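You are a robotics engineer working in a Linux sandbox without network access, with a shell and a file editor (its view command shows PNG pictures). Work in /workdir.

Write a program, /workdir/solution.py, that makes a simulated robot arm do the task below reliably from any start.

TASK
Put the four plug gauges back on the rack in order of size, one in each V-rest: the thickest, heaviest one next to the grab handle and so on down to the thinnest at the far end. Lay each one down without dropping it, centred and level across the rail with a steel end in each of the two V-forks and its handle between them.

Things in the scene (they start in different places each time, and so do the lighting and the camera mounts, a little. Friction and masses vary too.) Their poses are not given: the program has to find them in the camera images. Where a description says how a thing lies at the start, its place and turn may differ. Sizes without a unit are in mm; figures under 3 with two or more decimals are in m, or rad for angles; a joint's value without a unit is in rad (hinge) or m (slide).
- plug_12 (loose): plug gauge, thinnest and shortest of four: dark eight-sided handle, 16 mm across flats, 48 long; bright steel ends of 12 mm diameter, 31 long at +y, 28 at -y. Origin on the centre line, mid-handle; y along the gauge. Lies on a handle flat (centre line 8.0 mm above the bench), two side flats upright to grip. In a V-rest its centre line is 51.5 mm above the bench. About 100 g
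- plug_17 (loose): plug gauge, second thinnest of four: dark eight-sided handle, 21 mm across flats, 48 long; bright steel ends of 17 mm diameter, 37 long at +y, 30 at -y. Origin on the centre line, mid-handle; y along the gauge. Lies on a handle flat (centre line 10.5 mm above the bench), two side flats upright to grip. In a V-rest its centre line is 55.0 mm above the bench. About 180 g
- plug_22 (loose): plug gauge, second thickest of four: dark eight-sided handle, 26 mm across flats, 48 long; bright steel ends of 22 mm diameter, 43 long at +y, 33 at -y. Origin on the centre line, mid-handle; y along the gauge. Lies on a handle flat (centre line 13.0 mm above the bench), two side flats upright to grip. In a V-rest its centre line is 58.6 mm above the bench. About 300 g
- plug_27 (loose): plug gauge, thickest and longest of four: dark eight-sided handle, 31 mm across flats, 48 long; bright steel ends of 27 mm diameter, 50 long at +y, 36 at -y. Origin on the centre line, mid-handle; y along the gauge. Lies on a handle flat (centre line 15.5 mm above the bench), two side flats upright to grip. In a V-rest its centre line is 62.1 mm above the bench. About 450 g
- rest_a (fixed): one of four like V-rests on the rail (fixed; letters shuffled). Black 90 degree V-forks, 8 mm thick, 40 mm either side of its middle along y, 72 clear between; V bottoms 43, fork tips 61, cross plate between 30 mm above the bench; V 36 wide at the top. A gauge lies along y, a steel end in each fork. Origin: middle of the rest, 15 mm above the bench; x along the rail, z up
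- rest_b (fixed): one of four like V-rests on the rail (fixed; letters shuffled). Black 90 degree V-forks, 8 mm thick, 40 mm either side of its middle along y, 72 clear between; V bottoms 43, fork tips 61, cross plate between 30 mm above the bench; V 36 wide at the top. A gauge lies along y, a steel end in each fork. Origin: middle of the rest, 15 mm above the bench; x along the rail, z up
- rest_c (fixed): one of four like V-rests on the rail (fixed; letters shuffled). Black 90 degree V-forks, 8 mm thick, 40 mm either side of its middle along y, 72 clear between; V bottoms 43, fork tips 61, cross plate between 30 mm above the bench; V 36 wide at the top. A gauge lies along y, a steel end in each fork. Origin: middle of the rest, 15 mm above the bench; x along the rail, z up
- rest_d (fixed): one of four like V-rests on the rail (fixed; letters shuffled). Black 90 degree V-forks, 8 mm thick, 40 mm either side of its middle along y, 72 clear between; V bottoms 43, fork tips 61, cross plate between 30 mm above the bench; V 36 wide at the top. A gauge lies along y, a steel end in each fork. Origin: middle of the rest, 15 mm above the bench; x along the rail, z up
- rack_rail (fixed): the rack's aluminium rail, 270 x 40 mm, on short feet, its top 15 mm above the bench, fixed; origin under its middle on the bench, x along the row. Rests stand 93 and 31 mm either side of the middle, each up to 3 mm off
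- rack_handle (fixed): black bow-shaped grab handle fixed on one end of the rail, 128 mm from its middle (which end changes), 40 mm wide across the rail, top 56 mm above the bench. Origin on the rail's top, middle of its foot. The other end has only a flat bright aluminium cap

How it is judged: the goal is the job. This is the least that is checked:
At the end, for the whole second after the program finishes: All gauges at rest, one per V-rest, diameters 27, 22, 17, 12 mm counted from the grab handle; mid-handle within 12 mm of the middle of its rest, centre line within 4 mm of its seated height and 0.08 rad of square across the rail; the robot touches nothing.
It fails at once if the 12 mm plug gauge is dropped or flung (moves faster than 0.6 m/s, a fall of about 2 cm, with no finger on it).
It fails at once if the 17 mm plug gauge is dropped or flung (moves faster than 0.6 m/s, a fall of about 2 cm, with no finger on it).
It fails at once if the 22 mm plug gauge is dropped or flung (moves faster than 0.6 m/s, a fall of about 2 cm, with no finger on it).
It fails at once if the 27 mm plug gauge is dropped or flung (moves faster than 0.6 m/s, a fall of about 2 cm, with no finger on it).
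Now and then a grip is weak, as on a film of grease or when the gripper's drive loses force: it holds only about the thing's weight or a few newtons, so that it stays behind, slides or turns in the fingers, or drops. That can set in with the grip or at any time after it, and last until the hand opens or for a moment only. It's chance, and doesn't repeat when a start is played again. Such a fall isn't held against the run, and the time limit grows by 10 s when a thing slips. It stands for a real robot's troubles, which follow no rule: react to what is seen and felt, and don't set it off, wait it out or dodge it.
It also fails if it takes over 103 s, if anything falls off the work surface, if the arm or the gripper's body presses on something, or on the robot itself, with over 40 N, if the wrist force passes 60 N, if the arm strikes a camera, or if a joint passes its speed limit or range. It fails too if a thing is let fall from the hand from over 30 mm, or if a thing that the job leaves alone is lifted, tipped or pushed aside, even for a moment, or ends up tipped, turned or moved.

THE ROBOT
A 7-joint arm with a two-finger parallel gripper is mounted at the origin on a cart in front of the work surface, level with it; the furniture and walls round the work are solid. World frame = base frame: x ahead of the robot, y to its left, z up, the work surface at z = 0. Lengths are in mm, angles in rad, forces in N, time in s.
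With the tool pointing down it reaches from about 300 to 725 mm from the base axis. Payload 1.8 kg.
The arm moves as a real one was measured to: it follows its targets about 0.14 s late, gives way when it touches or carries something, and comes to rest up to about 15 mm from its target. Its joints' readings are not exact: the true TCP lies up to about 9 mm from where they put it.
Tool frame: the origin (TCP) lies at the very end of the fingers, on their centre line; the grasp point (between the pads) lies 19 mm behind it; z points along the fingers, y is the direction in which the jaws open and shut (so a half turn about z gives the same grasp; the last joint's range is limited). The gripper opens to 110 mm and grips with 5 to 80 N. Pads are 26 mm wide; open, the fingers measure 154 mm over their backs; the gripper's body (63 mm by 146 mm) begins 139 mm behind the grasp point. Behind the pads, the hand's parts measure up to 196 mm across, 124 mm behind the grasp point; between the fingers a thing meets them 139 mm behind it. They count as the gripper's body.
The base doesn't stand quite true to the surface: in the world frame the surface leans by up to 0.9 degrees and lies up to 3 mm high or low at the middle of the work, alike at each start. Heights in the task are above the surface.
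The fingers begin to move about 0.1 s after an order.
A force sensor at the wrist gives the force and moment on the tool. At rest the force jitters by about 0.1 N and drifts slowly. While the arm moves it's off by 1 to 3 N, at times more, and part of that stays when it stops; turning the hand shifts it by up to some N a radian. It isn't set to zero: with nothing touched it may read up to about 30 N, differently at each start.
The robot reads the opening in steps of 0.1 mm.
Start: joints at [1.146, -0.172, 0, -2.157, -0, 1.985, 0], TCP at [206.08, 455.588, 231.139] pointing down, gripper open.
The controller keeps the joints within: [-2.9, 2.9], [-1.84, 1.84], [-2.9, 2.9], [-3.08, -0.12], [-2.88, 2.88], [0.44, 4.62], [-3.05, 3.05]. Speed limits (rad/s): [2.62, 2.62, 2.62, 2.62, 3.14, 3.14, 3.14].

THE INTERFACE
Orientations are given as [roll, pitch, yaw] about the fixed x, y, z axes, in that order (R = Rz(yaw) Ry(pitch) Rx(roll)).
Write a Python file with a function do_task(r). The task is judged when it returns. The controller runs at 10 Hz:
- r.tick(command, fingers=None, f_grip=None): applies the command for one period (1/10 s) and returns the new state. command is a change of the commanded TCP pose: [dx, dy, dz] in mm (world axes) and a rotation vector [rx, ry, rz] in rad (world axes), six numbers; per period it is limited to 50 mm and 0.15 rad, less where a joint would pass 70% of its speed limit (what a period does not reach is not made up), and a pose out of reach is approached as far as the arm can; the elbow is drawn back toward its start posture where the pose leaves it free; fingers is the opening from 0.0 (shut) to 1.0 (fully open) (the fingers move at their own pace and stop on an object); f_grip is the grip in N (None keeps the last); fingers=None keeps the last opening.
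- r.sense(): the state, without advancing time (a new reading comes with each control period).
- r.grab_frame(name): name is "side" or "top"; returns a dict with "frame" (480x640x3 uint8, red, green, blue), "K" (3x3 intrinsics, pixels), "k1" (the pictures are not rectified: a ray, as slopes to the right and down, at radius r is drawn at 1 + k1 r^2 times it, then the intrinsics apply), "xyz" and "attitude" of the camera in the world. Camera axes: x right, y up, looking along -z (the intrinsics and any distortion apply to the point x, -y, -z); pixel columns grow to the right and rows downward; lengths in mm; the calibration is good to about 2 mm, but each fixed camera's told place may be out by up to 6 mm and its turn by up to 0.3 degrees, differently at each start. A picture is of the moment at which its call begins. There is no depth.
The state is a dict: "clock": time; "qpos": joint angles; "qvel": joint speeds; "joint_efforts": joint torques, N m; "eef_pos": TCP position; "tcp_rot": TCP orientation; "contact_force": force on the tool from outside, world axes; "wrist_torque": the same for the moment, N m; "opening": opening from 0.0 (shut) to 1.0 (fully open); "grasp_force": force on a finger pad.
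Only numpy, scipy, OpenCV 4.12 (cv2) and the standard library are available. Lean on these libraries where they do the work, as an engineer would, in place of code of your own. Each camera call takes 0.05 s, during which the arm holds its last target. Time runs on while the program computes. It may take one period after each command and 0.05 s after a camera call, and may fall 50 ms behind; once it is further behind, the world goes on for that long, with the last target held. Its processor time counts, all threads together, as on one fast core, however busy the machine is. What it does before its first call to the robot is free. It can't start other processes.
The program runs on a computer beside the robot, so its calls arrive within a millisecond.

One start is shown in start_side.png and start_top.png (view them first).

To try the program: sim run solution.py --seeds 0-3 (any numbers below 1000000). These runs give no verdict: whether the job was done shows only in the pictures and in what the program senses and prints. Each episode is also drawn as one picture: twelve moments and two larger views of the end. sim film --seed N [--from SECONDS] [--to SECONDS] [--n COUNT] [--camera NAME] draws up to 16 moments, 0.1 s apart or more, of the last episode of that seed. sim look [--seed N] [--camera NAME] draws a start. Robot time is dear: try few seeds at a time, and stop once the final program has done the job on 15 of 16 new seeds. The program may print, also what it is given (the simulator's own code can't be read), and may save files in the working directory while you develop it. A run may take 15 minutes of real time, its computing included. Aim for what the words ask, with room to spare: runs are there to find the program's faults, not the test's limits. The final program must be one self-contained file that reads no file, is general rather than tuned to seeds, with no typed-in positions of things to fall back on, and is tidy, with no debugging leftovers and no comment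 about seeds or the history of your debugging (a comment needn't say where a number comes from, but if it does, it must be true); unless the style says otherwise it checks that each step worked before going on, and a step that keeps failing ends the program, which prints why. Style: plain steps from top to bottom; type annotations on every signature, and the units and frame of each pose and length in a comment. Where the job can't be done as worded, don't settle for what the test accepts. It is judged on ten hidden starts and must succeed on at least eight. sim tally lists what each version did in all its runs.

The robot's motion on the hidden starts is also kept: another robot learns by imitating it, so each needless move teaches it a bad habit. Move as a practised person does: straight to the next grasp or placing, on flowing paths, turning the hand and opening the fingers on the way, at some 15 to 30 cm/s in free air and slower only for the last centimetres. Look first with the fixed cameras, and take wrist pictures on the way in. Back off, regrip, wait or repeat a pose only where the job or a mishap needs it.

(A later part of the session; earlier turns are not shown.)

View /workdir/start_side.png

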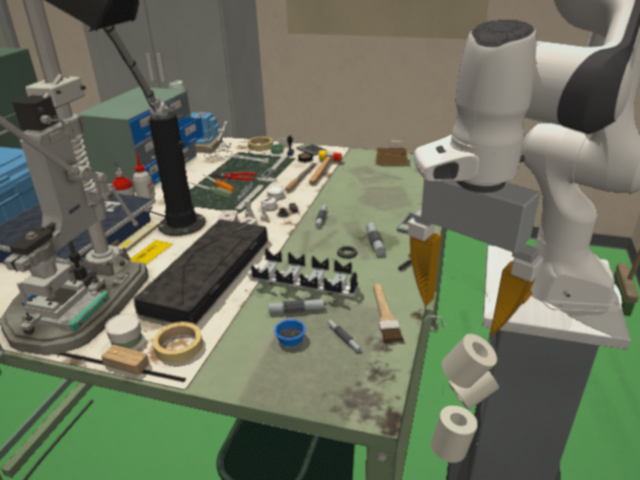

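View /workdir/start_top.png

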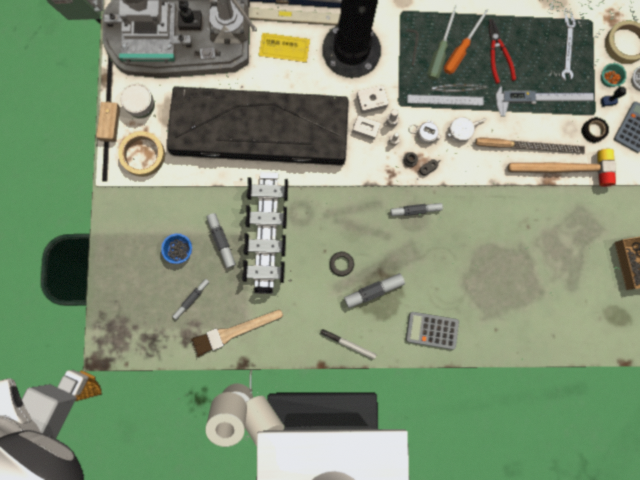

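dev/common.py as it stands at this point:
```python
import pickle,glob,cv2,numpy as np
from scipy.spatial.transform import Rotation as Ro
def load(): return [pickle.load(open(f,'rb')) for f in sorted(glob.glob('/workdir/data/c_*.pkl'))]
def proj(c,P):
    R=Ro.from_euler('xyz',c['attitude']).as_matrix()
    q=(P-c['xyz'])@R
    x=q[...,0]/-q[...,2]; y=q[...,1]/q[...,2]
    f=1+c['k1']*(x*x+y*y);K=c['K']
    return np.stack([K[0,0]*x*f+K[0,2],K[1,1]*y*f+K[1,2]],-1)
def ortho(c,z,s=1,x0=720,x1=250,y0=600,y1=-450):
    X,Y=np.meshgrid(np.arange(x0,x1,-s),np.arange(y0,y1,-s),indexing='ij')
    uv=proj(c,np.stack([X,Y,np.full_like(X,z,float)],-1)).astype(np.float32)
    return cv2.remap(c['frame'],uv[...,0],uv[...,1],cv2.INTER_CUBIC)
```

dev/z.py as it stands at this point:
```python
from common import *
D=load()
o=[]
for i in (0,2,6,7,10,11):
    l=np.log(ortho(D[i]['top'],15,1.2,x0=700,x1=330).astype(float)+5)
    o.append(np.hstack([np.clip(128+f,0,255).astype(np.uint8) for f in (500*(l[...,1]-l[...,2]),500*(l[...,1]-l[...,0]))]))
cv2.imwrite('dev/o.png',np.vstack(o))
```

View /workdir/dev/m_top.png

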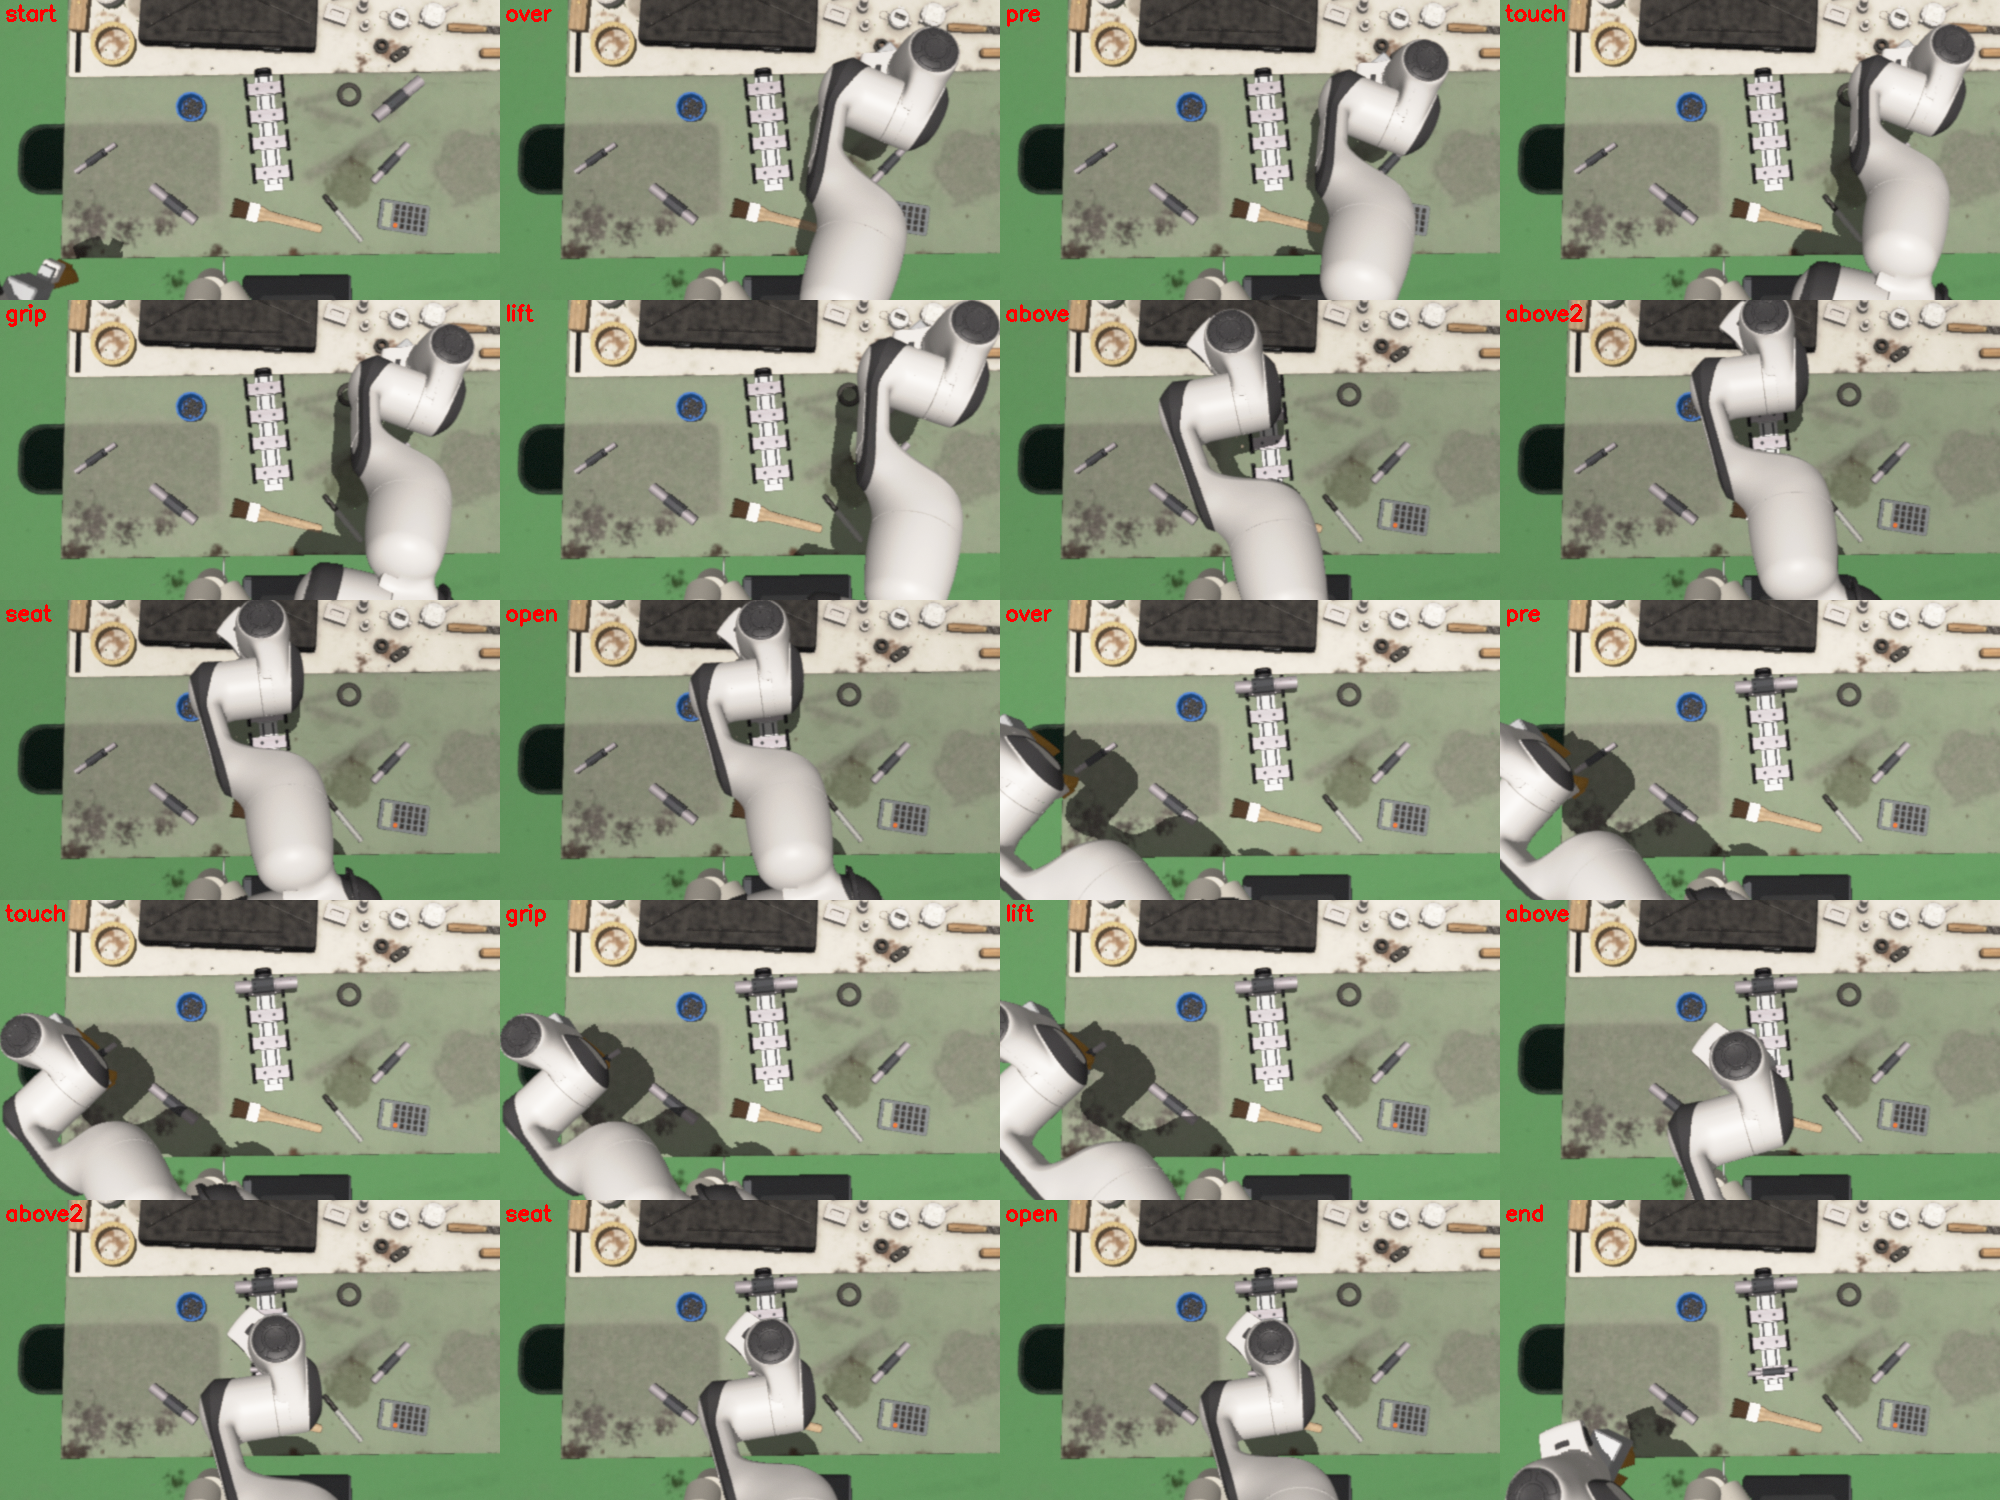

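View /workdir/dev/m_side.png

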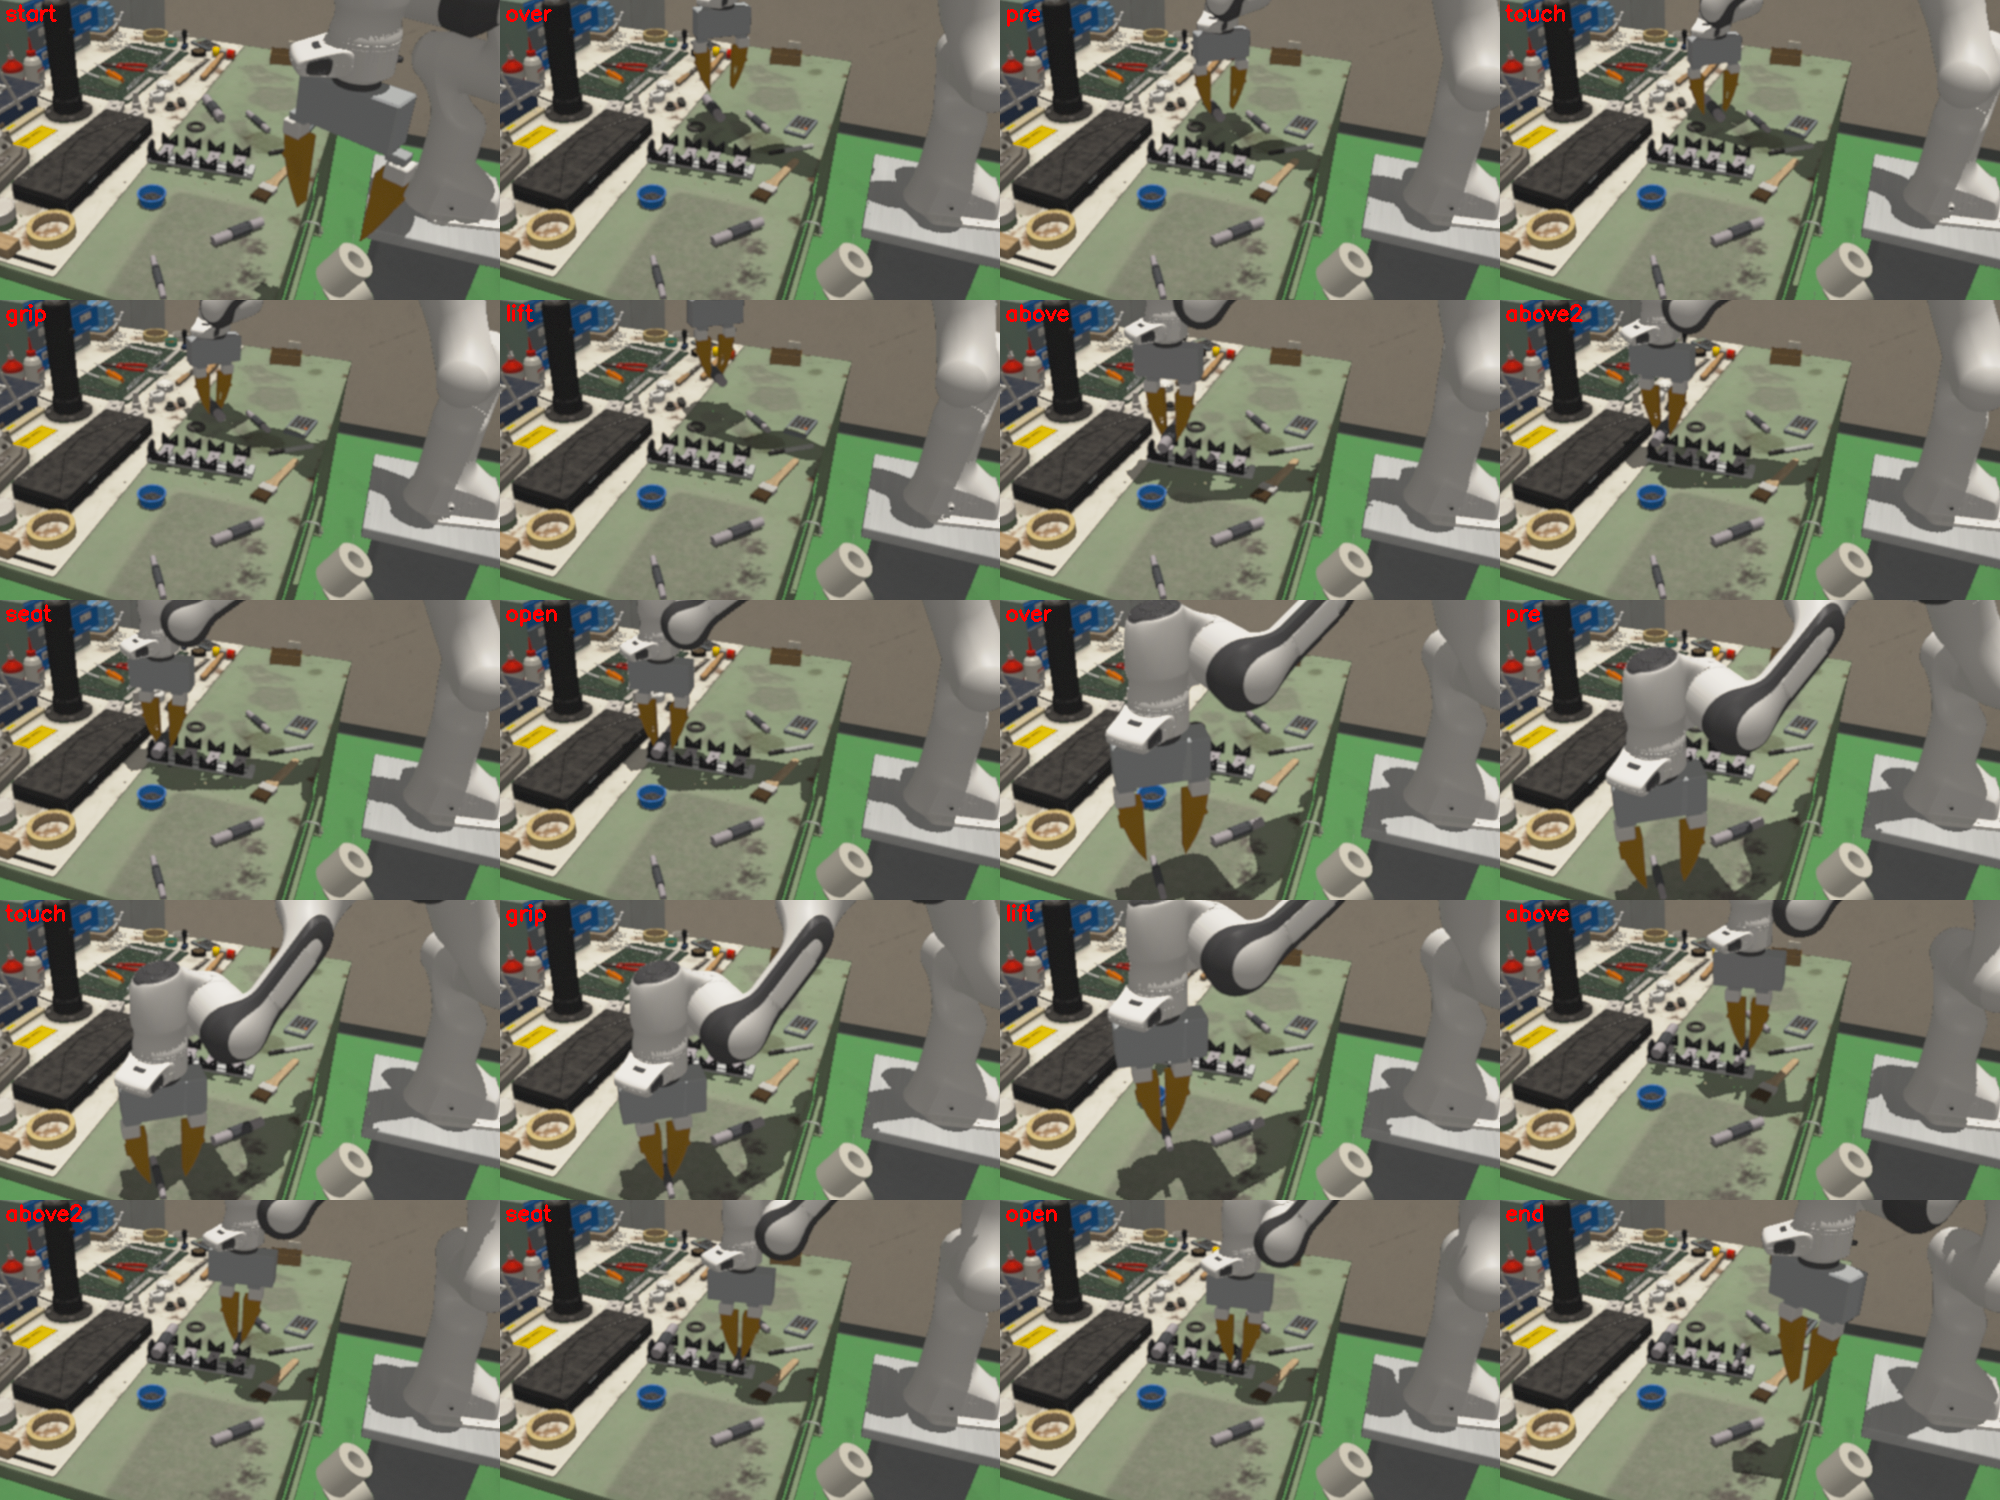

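```bash
cd /workdir; sed -n '176,200p' dev/log.txt; grep -n -E "touch|close|seat|open" dev/log.txt | tail -75 | awk 'NR%2==0'; cat > dev/z.py <<'E'
from common import *
log,shots,G,rk=pickle.load(open(sorted(glob.glob('data/e_*'))[-1],'rb'))
S=[(s,f) for t,m,s,f in shots if m=='side']
D=load()
S=[(D[11]['s'],D[11]['side'])]+[S[i] for i in (0,10,12,14,15,19,3,8)]
o=[];o2=[]
for s,f in S:
    c=proj(f,s['eef_pos']+[0,0,60]); w=np.linalg.norm(f['xyz']-s['eef_pos']); k=w/220
    M=np.array([[k,0,300-k*c[0]],[0,k,250-k*c[1]]])
    im=cv2.warpAffine(f['frame'],M,(600,500),flags=cv2.INTER_CUBIC)
    R=Ro.from_euler('xyz',s['tcp_rot']).as_matrix()
    for sg in(-1,1):
        for z in (0,-100):
            p=proj(f,s['eef_pos']+np.array([[x,sg*s['opening']*55,z] for x in(-13,13)])@R.T)@M[:,:2].T+M[:,2]
            cv2.line(im,*[tuple(map(int,q)) for q in p],(255,0,0),1)
    o.append(im[:,:,::-1])
cv2.imwrite('dev/o.png',np.vstack([np.hstack(o[i:i+3]) for i in(0,3,6)]))
E
python3 dev/z.py
```

View /workdir/dev/o.png

```text
18.6 seat   [686.5  30.7  41.5] [-33.8  44.1  13.8] rot [18.  1.  5.] F [-0.4 -1.   4. ] 28.5 40
18.7 seat   [686.5  30.7  40. ] [-33.8  44.1  15.3] rot [18.  1.  5.] F [-0.7 -0.9  4.7] 28.5 40
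18.8 seat   [686.5  30.7  38.5] [-33.8  44.1  16.7] rot [18.  1.  5.] F [-1.  -0.8  5.7] 28.5 40
18.9 seat   [686.5  30.7  37. ] [-33.8  44.1  18.2] rot [18.  1.  5.] F [-1.2 -1.   6.8] 28.5 40
19.0 seat   [686.5  30.7  35.5] [-33.8  44.1  19.6] rot [18.  1.  5.] F [-1.4 -1.1  7.9] 28.5 40
19.1 hold   [686.5  30.7  35.5] [-33.8  44.1  19.6] rot [18.  1.  5.] F [-1.7 -1.1  8.2] 28.5 40
19.2 hold   [686.5  30.7  35.5] [-33.8  44.1  19.6] rot [18.  1.  5.] F [-1.8 -1.   8.1] 28.5 40
19.3 hold   [686.5  30.7  35.5] [-33.8  44.1  19.6] rot [18.  1.  5.] F [-1.8 -1.2  8. ] 28.5 40
19.4 hold   [686.5  30.7  35.5] [-33.8  44.1  19.6] rot [18.  1.  5.] F [-1.6 -1.1  8.1] 28.5 40
19.6 open   [686.5  30.7  35.5] [-33.8  44.1  19.6] rot [18.  1.  5.] F [-1.5 -1.1  8.2] 28.5 40
19.7 open   [686.5  30.7  35.5] [-31.3  44.4  17.4] rot [10.  1.  5.] F [2.6 0.3 1.2] 39.0 0
19.8 open   [686.5  30.7  35.5] [-30.9  44.5  14. ] rot [9. 1. 5.] F [-2.6 -1.   7. ] 40.8 3
19.9 open   [686.5  30.7  35.5] [-31.   44.5  13.9] rot [10.  1.  5.] F [-3.2 -0.7  8.2] 40.9 4
20.0 open   [686.5  30.7  35.5] [-31.   44.5  13.9] rot [10.  1.  5.] F [-3.2 -0.3  8.3] 40.9 4
20.1 open   [686.5  30.7  35.5] [-31.   44.5  13.9] rot [10.  1.  5.] F [-3.4 -0.3  8.5] 40.9 4
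20.3 up     [686.5  30.7  38.9] [-31.   44.5  10.5] rot [10.  1.  5.] F [-3.1 -0.3  7.6] 40.9 4
20.4 up     [686.5  30.7  48. ] [-31.   44.5   1.7] rot [10.  1.  5.] F [-1.5 -0.4  3.4] 41.0 2
20.5 up     [686.5  30.7  60.8] [-31.   44.5 -10.6] rot [9. 1. 5.] F [ 0.5 -0.2  0. ] 41.0 1
20.6 up     [686.5  30.7  75.5] [-29.1  44.7 -21.3] rot [5. 1. 5.] F [ 2.1  0.4 -1.2] 41.0 0
20.7 up     [686.5  30.7  90.2] [-28.5  44.7 -26.3] rot [6. 1. 5.] F [-0.4 -1.  -2.1] 41.0 1
20.8 up     [686.5  30.7 103. ] [-27.8  44.6 -24.8] rot [6. 1. 5.] F [ 1.7 -1.  -1.7] 41.0 0
20.9 up     [686.5  30.7 112.1] [-25.8  44.8 -17. ] rot [0. 1. 5.] F [ 2.4 -0.   2.2] 41.0 0
21.0 up     [686.5  30.7 115.5] [-24.6  44.8  -5.9] rot [-5.  2.  4.] F [1.9 0.7 1.5] 41.0 0
21.1 over   [685.1  33.8 115.5] [-23.1  41.8   2.9] rot [-8.  2.  1.] F [ 1.7 -0.7  1. ] 41.0 0
21.2 over   [681.2  42.6 115.3] [-19.7  34.3   5.5] rot [-9.  2. -8.] F [ 2.5 -0.3  0.6] 60.4 0
254:26.8 touch  [517.  404.6  29. ] [-23.8  44.1   9.2] rot [ 5. 10.  3.] F [ 2.1 -0.1 -0. ] 66.1 0
256:27.0 touch  [517.  404.6  25. ] [-24.5  43.3  10.7] rot [ 5. 10.  2.] F [ 2.5 -0.2  0.1] 66.1 0
258:27.2 touch  [517.  404.6  21. ] [-25.   42.5  12. ] rot [4. 9. 1.] F [ 1.7 -0.1 -0. ] 66.1 0
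260:27.4 touch  [517.  404.6  17. ] [-25.2  42.3  12. ] rot [4. 9. 1.] F [1.8 0.7 0.3] 66.1 0
262:27.6 touch  [517.  404.6  13. ] [-25.3  42.4  11.7] rot [5. 9. 0.] F [ 2.4 -0.2 -0.6] 66.1 0
264:27.8 touch  [517.  404.6   9. ] [-25.3  42.5  11.7] rot [5. 9. 0.] F [ 1.8 -0.2  0.5] 66.1 0
266:28.0 touch  [517.  404.6   5. ] [-25.3  42.5  11.8] rot [5. 9. 0.] F [ 2.1 -0.2  0.2] 66.1 0
268:28.2 touch  [517.  404.6   1. ] [-25.3  42.5  11.8] rot [ 5.  9. -1.] F [ 2.4 -0.3  0. ] 66.1 0
270:28.4 touch  [517.  404.6  -3. ] [-25.3  42.5  11.8] rot [ 5.  9. -1.] F [ 2.1 -0.2  0.6] 66.1 0
272:28.6 touch  [517.  404.6  -7. ] [-25.1  42.7  14. ] rot [ 4.  9. -1.] F [ 0.7 -0.9  4.4] 65.9 2
283:29.8 close  [517.  404.6   0. ] [-23.8  43.8   7.4] rot [-1.  8. -3.] F [1.9 0.4 0.2] 40.2 0
285:30.0 close  [517.  404.6   0. ] [-23.9  43.6   7.4] rot [ 0.  8. -3.] F [ 2.  -0.1  1.8] 13.2 40
287:30.2 close  [517.  404.6   0. ] [-23.9  43.6   7.4] rot [ 0.  9. -3.] F [ 2.2 -0.1  1.8] 13.2 40
289:30.4 close  [517.  404.6   0. ] [-23.9  43.6   7.4] rot [ 0.  9. -4.] F [ 2.  -0.   1.7] 13.2 40
291:30.6 close  [517.  404.6   0. ] [-23.9  43.6   7.3] rot [ 0.  9. -4.] F [ 1.9 -0.3  2. ] 13.2 40
347:36.6 seat   [501.3  14.1  82. ] [-31.1  44.3   8. ] rot [ 2.  9. 17.] F [ 1.9  0.1 -1. ] 13.2 40
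349:36.8 seat   [501.3  14.1  79. ] [-31.7  44.    9.8] rot [ 4. 10. 16.] F [ 2.  -0.3 -1. ] 13.2 40
351:37.0 seat   [501.3  14.1  76. ] [-31.9  43.5  10.1] rot [ 7. 10. 14.] F [ 2.4 -0.3 -0.9] 13.2 40
353:37.2 seat   [501.3  14.1  73. ] [-31.4  43.7  10.1] rot [ 7. 11. 14.] F [ 2.4  0.2 -1.2] 13.2 40
355:37.4 seat   [501.3  14.1  70. ] [-30.8  43.8  10.2] rot [ 8. 11. 13.] F [ 2.7  0.1 -0.6] 13.2 40
357:37.6 seat   [501.3  14.1  67. ] [-30.2  43.8  10.5] rot [ 8. 11. 12.] F [ 2.2 -0.1 -0.9] 13.2 40
359:37.8 seat   [501.3  14.1  64. ] [-29.7  43.9  10.7] rot [ 8. 12. 11.] F [ 2.3  0.  -0.5] 13.2 40
361:38.0 seat   [501.3  14.1  61. ] [-29.5  43.9  10.6] rot [ 8. 12. 11.] F [ 2.5  0.2 -0.7] 13.2 40
363:38.2 seat   [501.3  14.1  58. ] [-29.5  43.9  10.6] rot [ 8. 12. 10.] F [ 2.3 -0.2 -1. ] 13.2 40
365:38.4 seat   [501.3  14.1  55. ] [-29.5  43.9  10.6] rot [ 8. 12. 10.] F [ 1.9  0.3 -1.1] 13.2 40
367:38.6 seat   [501.3  14.1  52. ] [-29.5  43.9  10.7] rot [ 8. 12. 10.] F [ 2.3 -0.1 -0.9] 13.2 40
369:38.8 seat   [501.3  14.1  49. ] [-29.5  44.   10.7] rot [ 8. 12.  9.] F [ 1.8 -0.1 -0.8] 13.2 40
371:39.0 seat   [501.3  14.1  46. ] [-29.4  44.   10.7] rot [ 8. 12.  9.] F [ 1.9  0.  -0.7] 13.2 40
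373:39.2 seat   [501.3  14.1  43. ] [-30.5  44.   11.4] rot [11. 12.  9.] F [ 1.  -0.2  1. ] 13.2 40
375:39.4 seat   [501.3  14.1  40. ] [-31.5  44.1  13.3] rot [12. 12.  9.] F [ 0.4 -0.1  2.2] 13.2 40
377:39.6 seat   [501.3  14.1  37. ] [-32.7  44.   14.9] rot [13. 12.  9.] F [-0.2 -0.2  3.5] 13.2 40
379:39.8 seat   [501.3  14.1  34. ] [-34.   44.   16.5] rot [15. 11.  9.] F [-1.6 -0.5  4.8] 13.2 40
381:40.0 seat   [501.3  14.1  31. ] [-34.2  44.   19.2] rot [15. 11.  9.] F [-2.  -0.5  7.8] 13.2 40
383:40.2 seat   [501.3  14.1  28. ] [-34.2  44.   22.1] rot [15. 11.  9.] F [-3.2 -0.7 10.7] 13.2 40
389:40.9 open   [501.3  14.1  26.5] [-34.2  44.   23.6] rot [15. 11.  9.] F [-3.4 -0.8 12.4] 13.2 40
391:41.1 open   [501.3  14.1  26.5] [-29.6  44.2  15.4] rot [ 2. 11.  8.] F [0.9 0.3 0.4] 25.8 0
393:41.3 open   [501.3  14.1  26.5] [-29.9  44.    8.8] rot [ 6. 12.  8.] F [ 0.7 -0.5  6.4] 26.0 3
```

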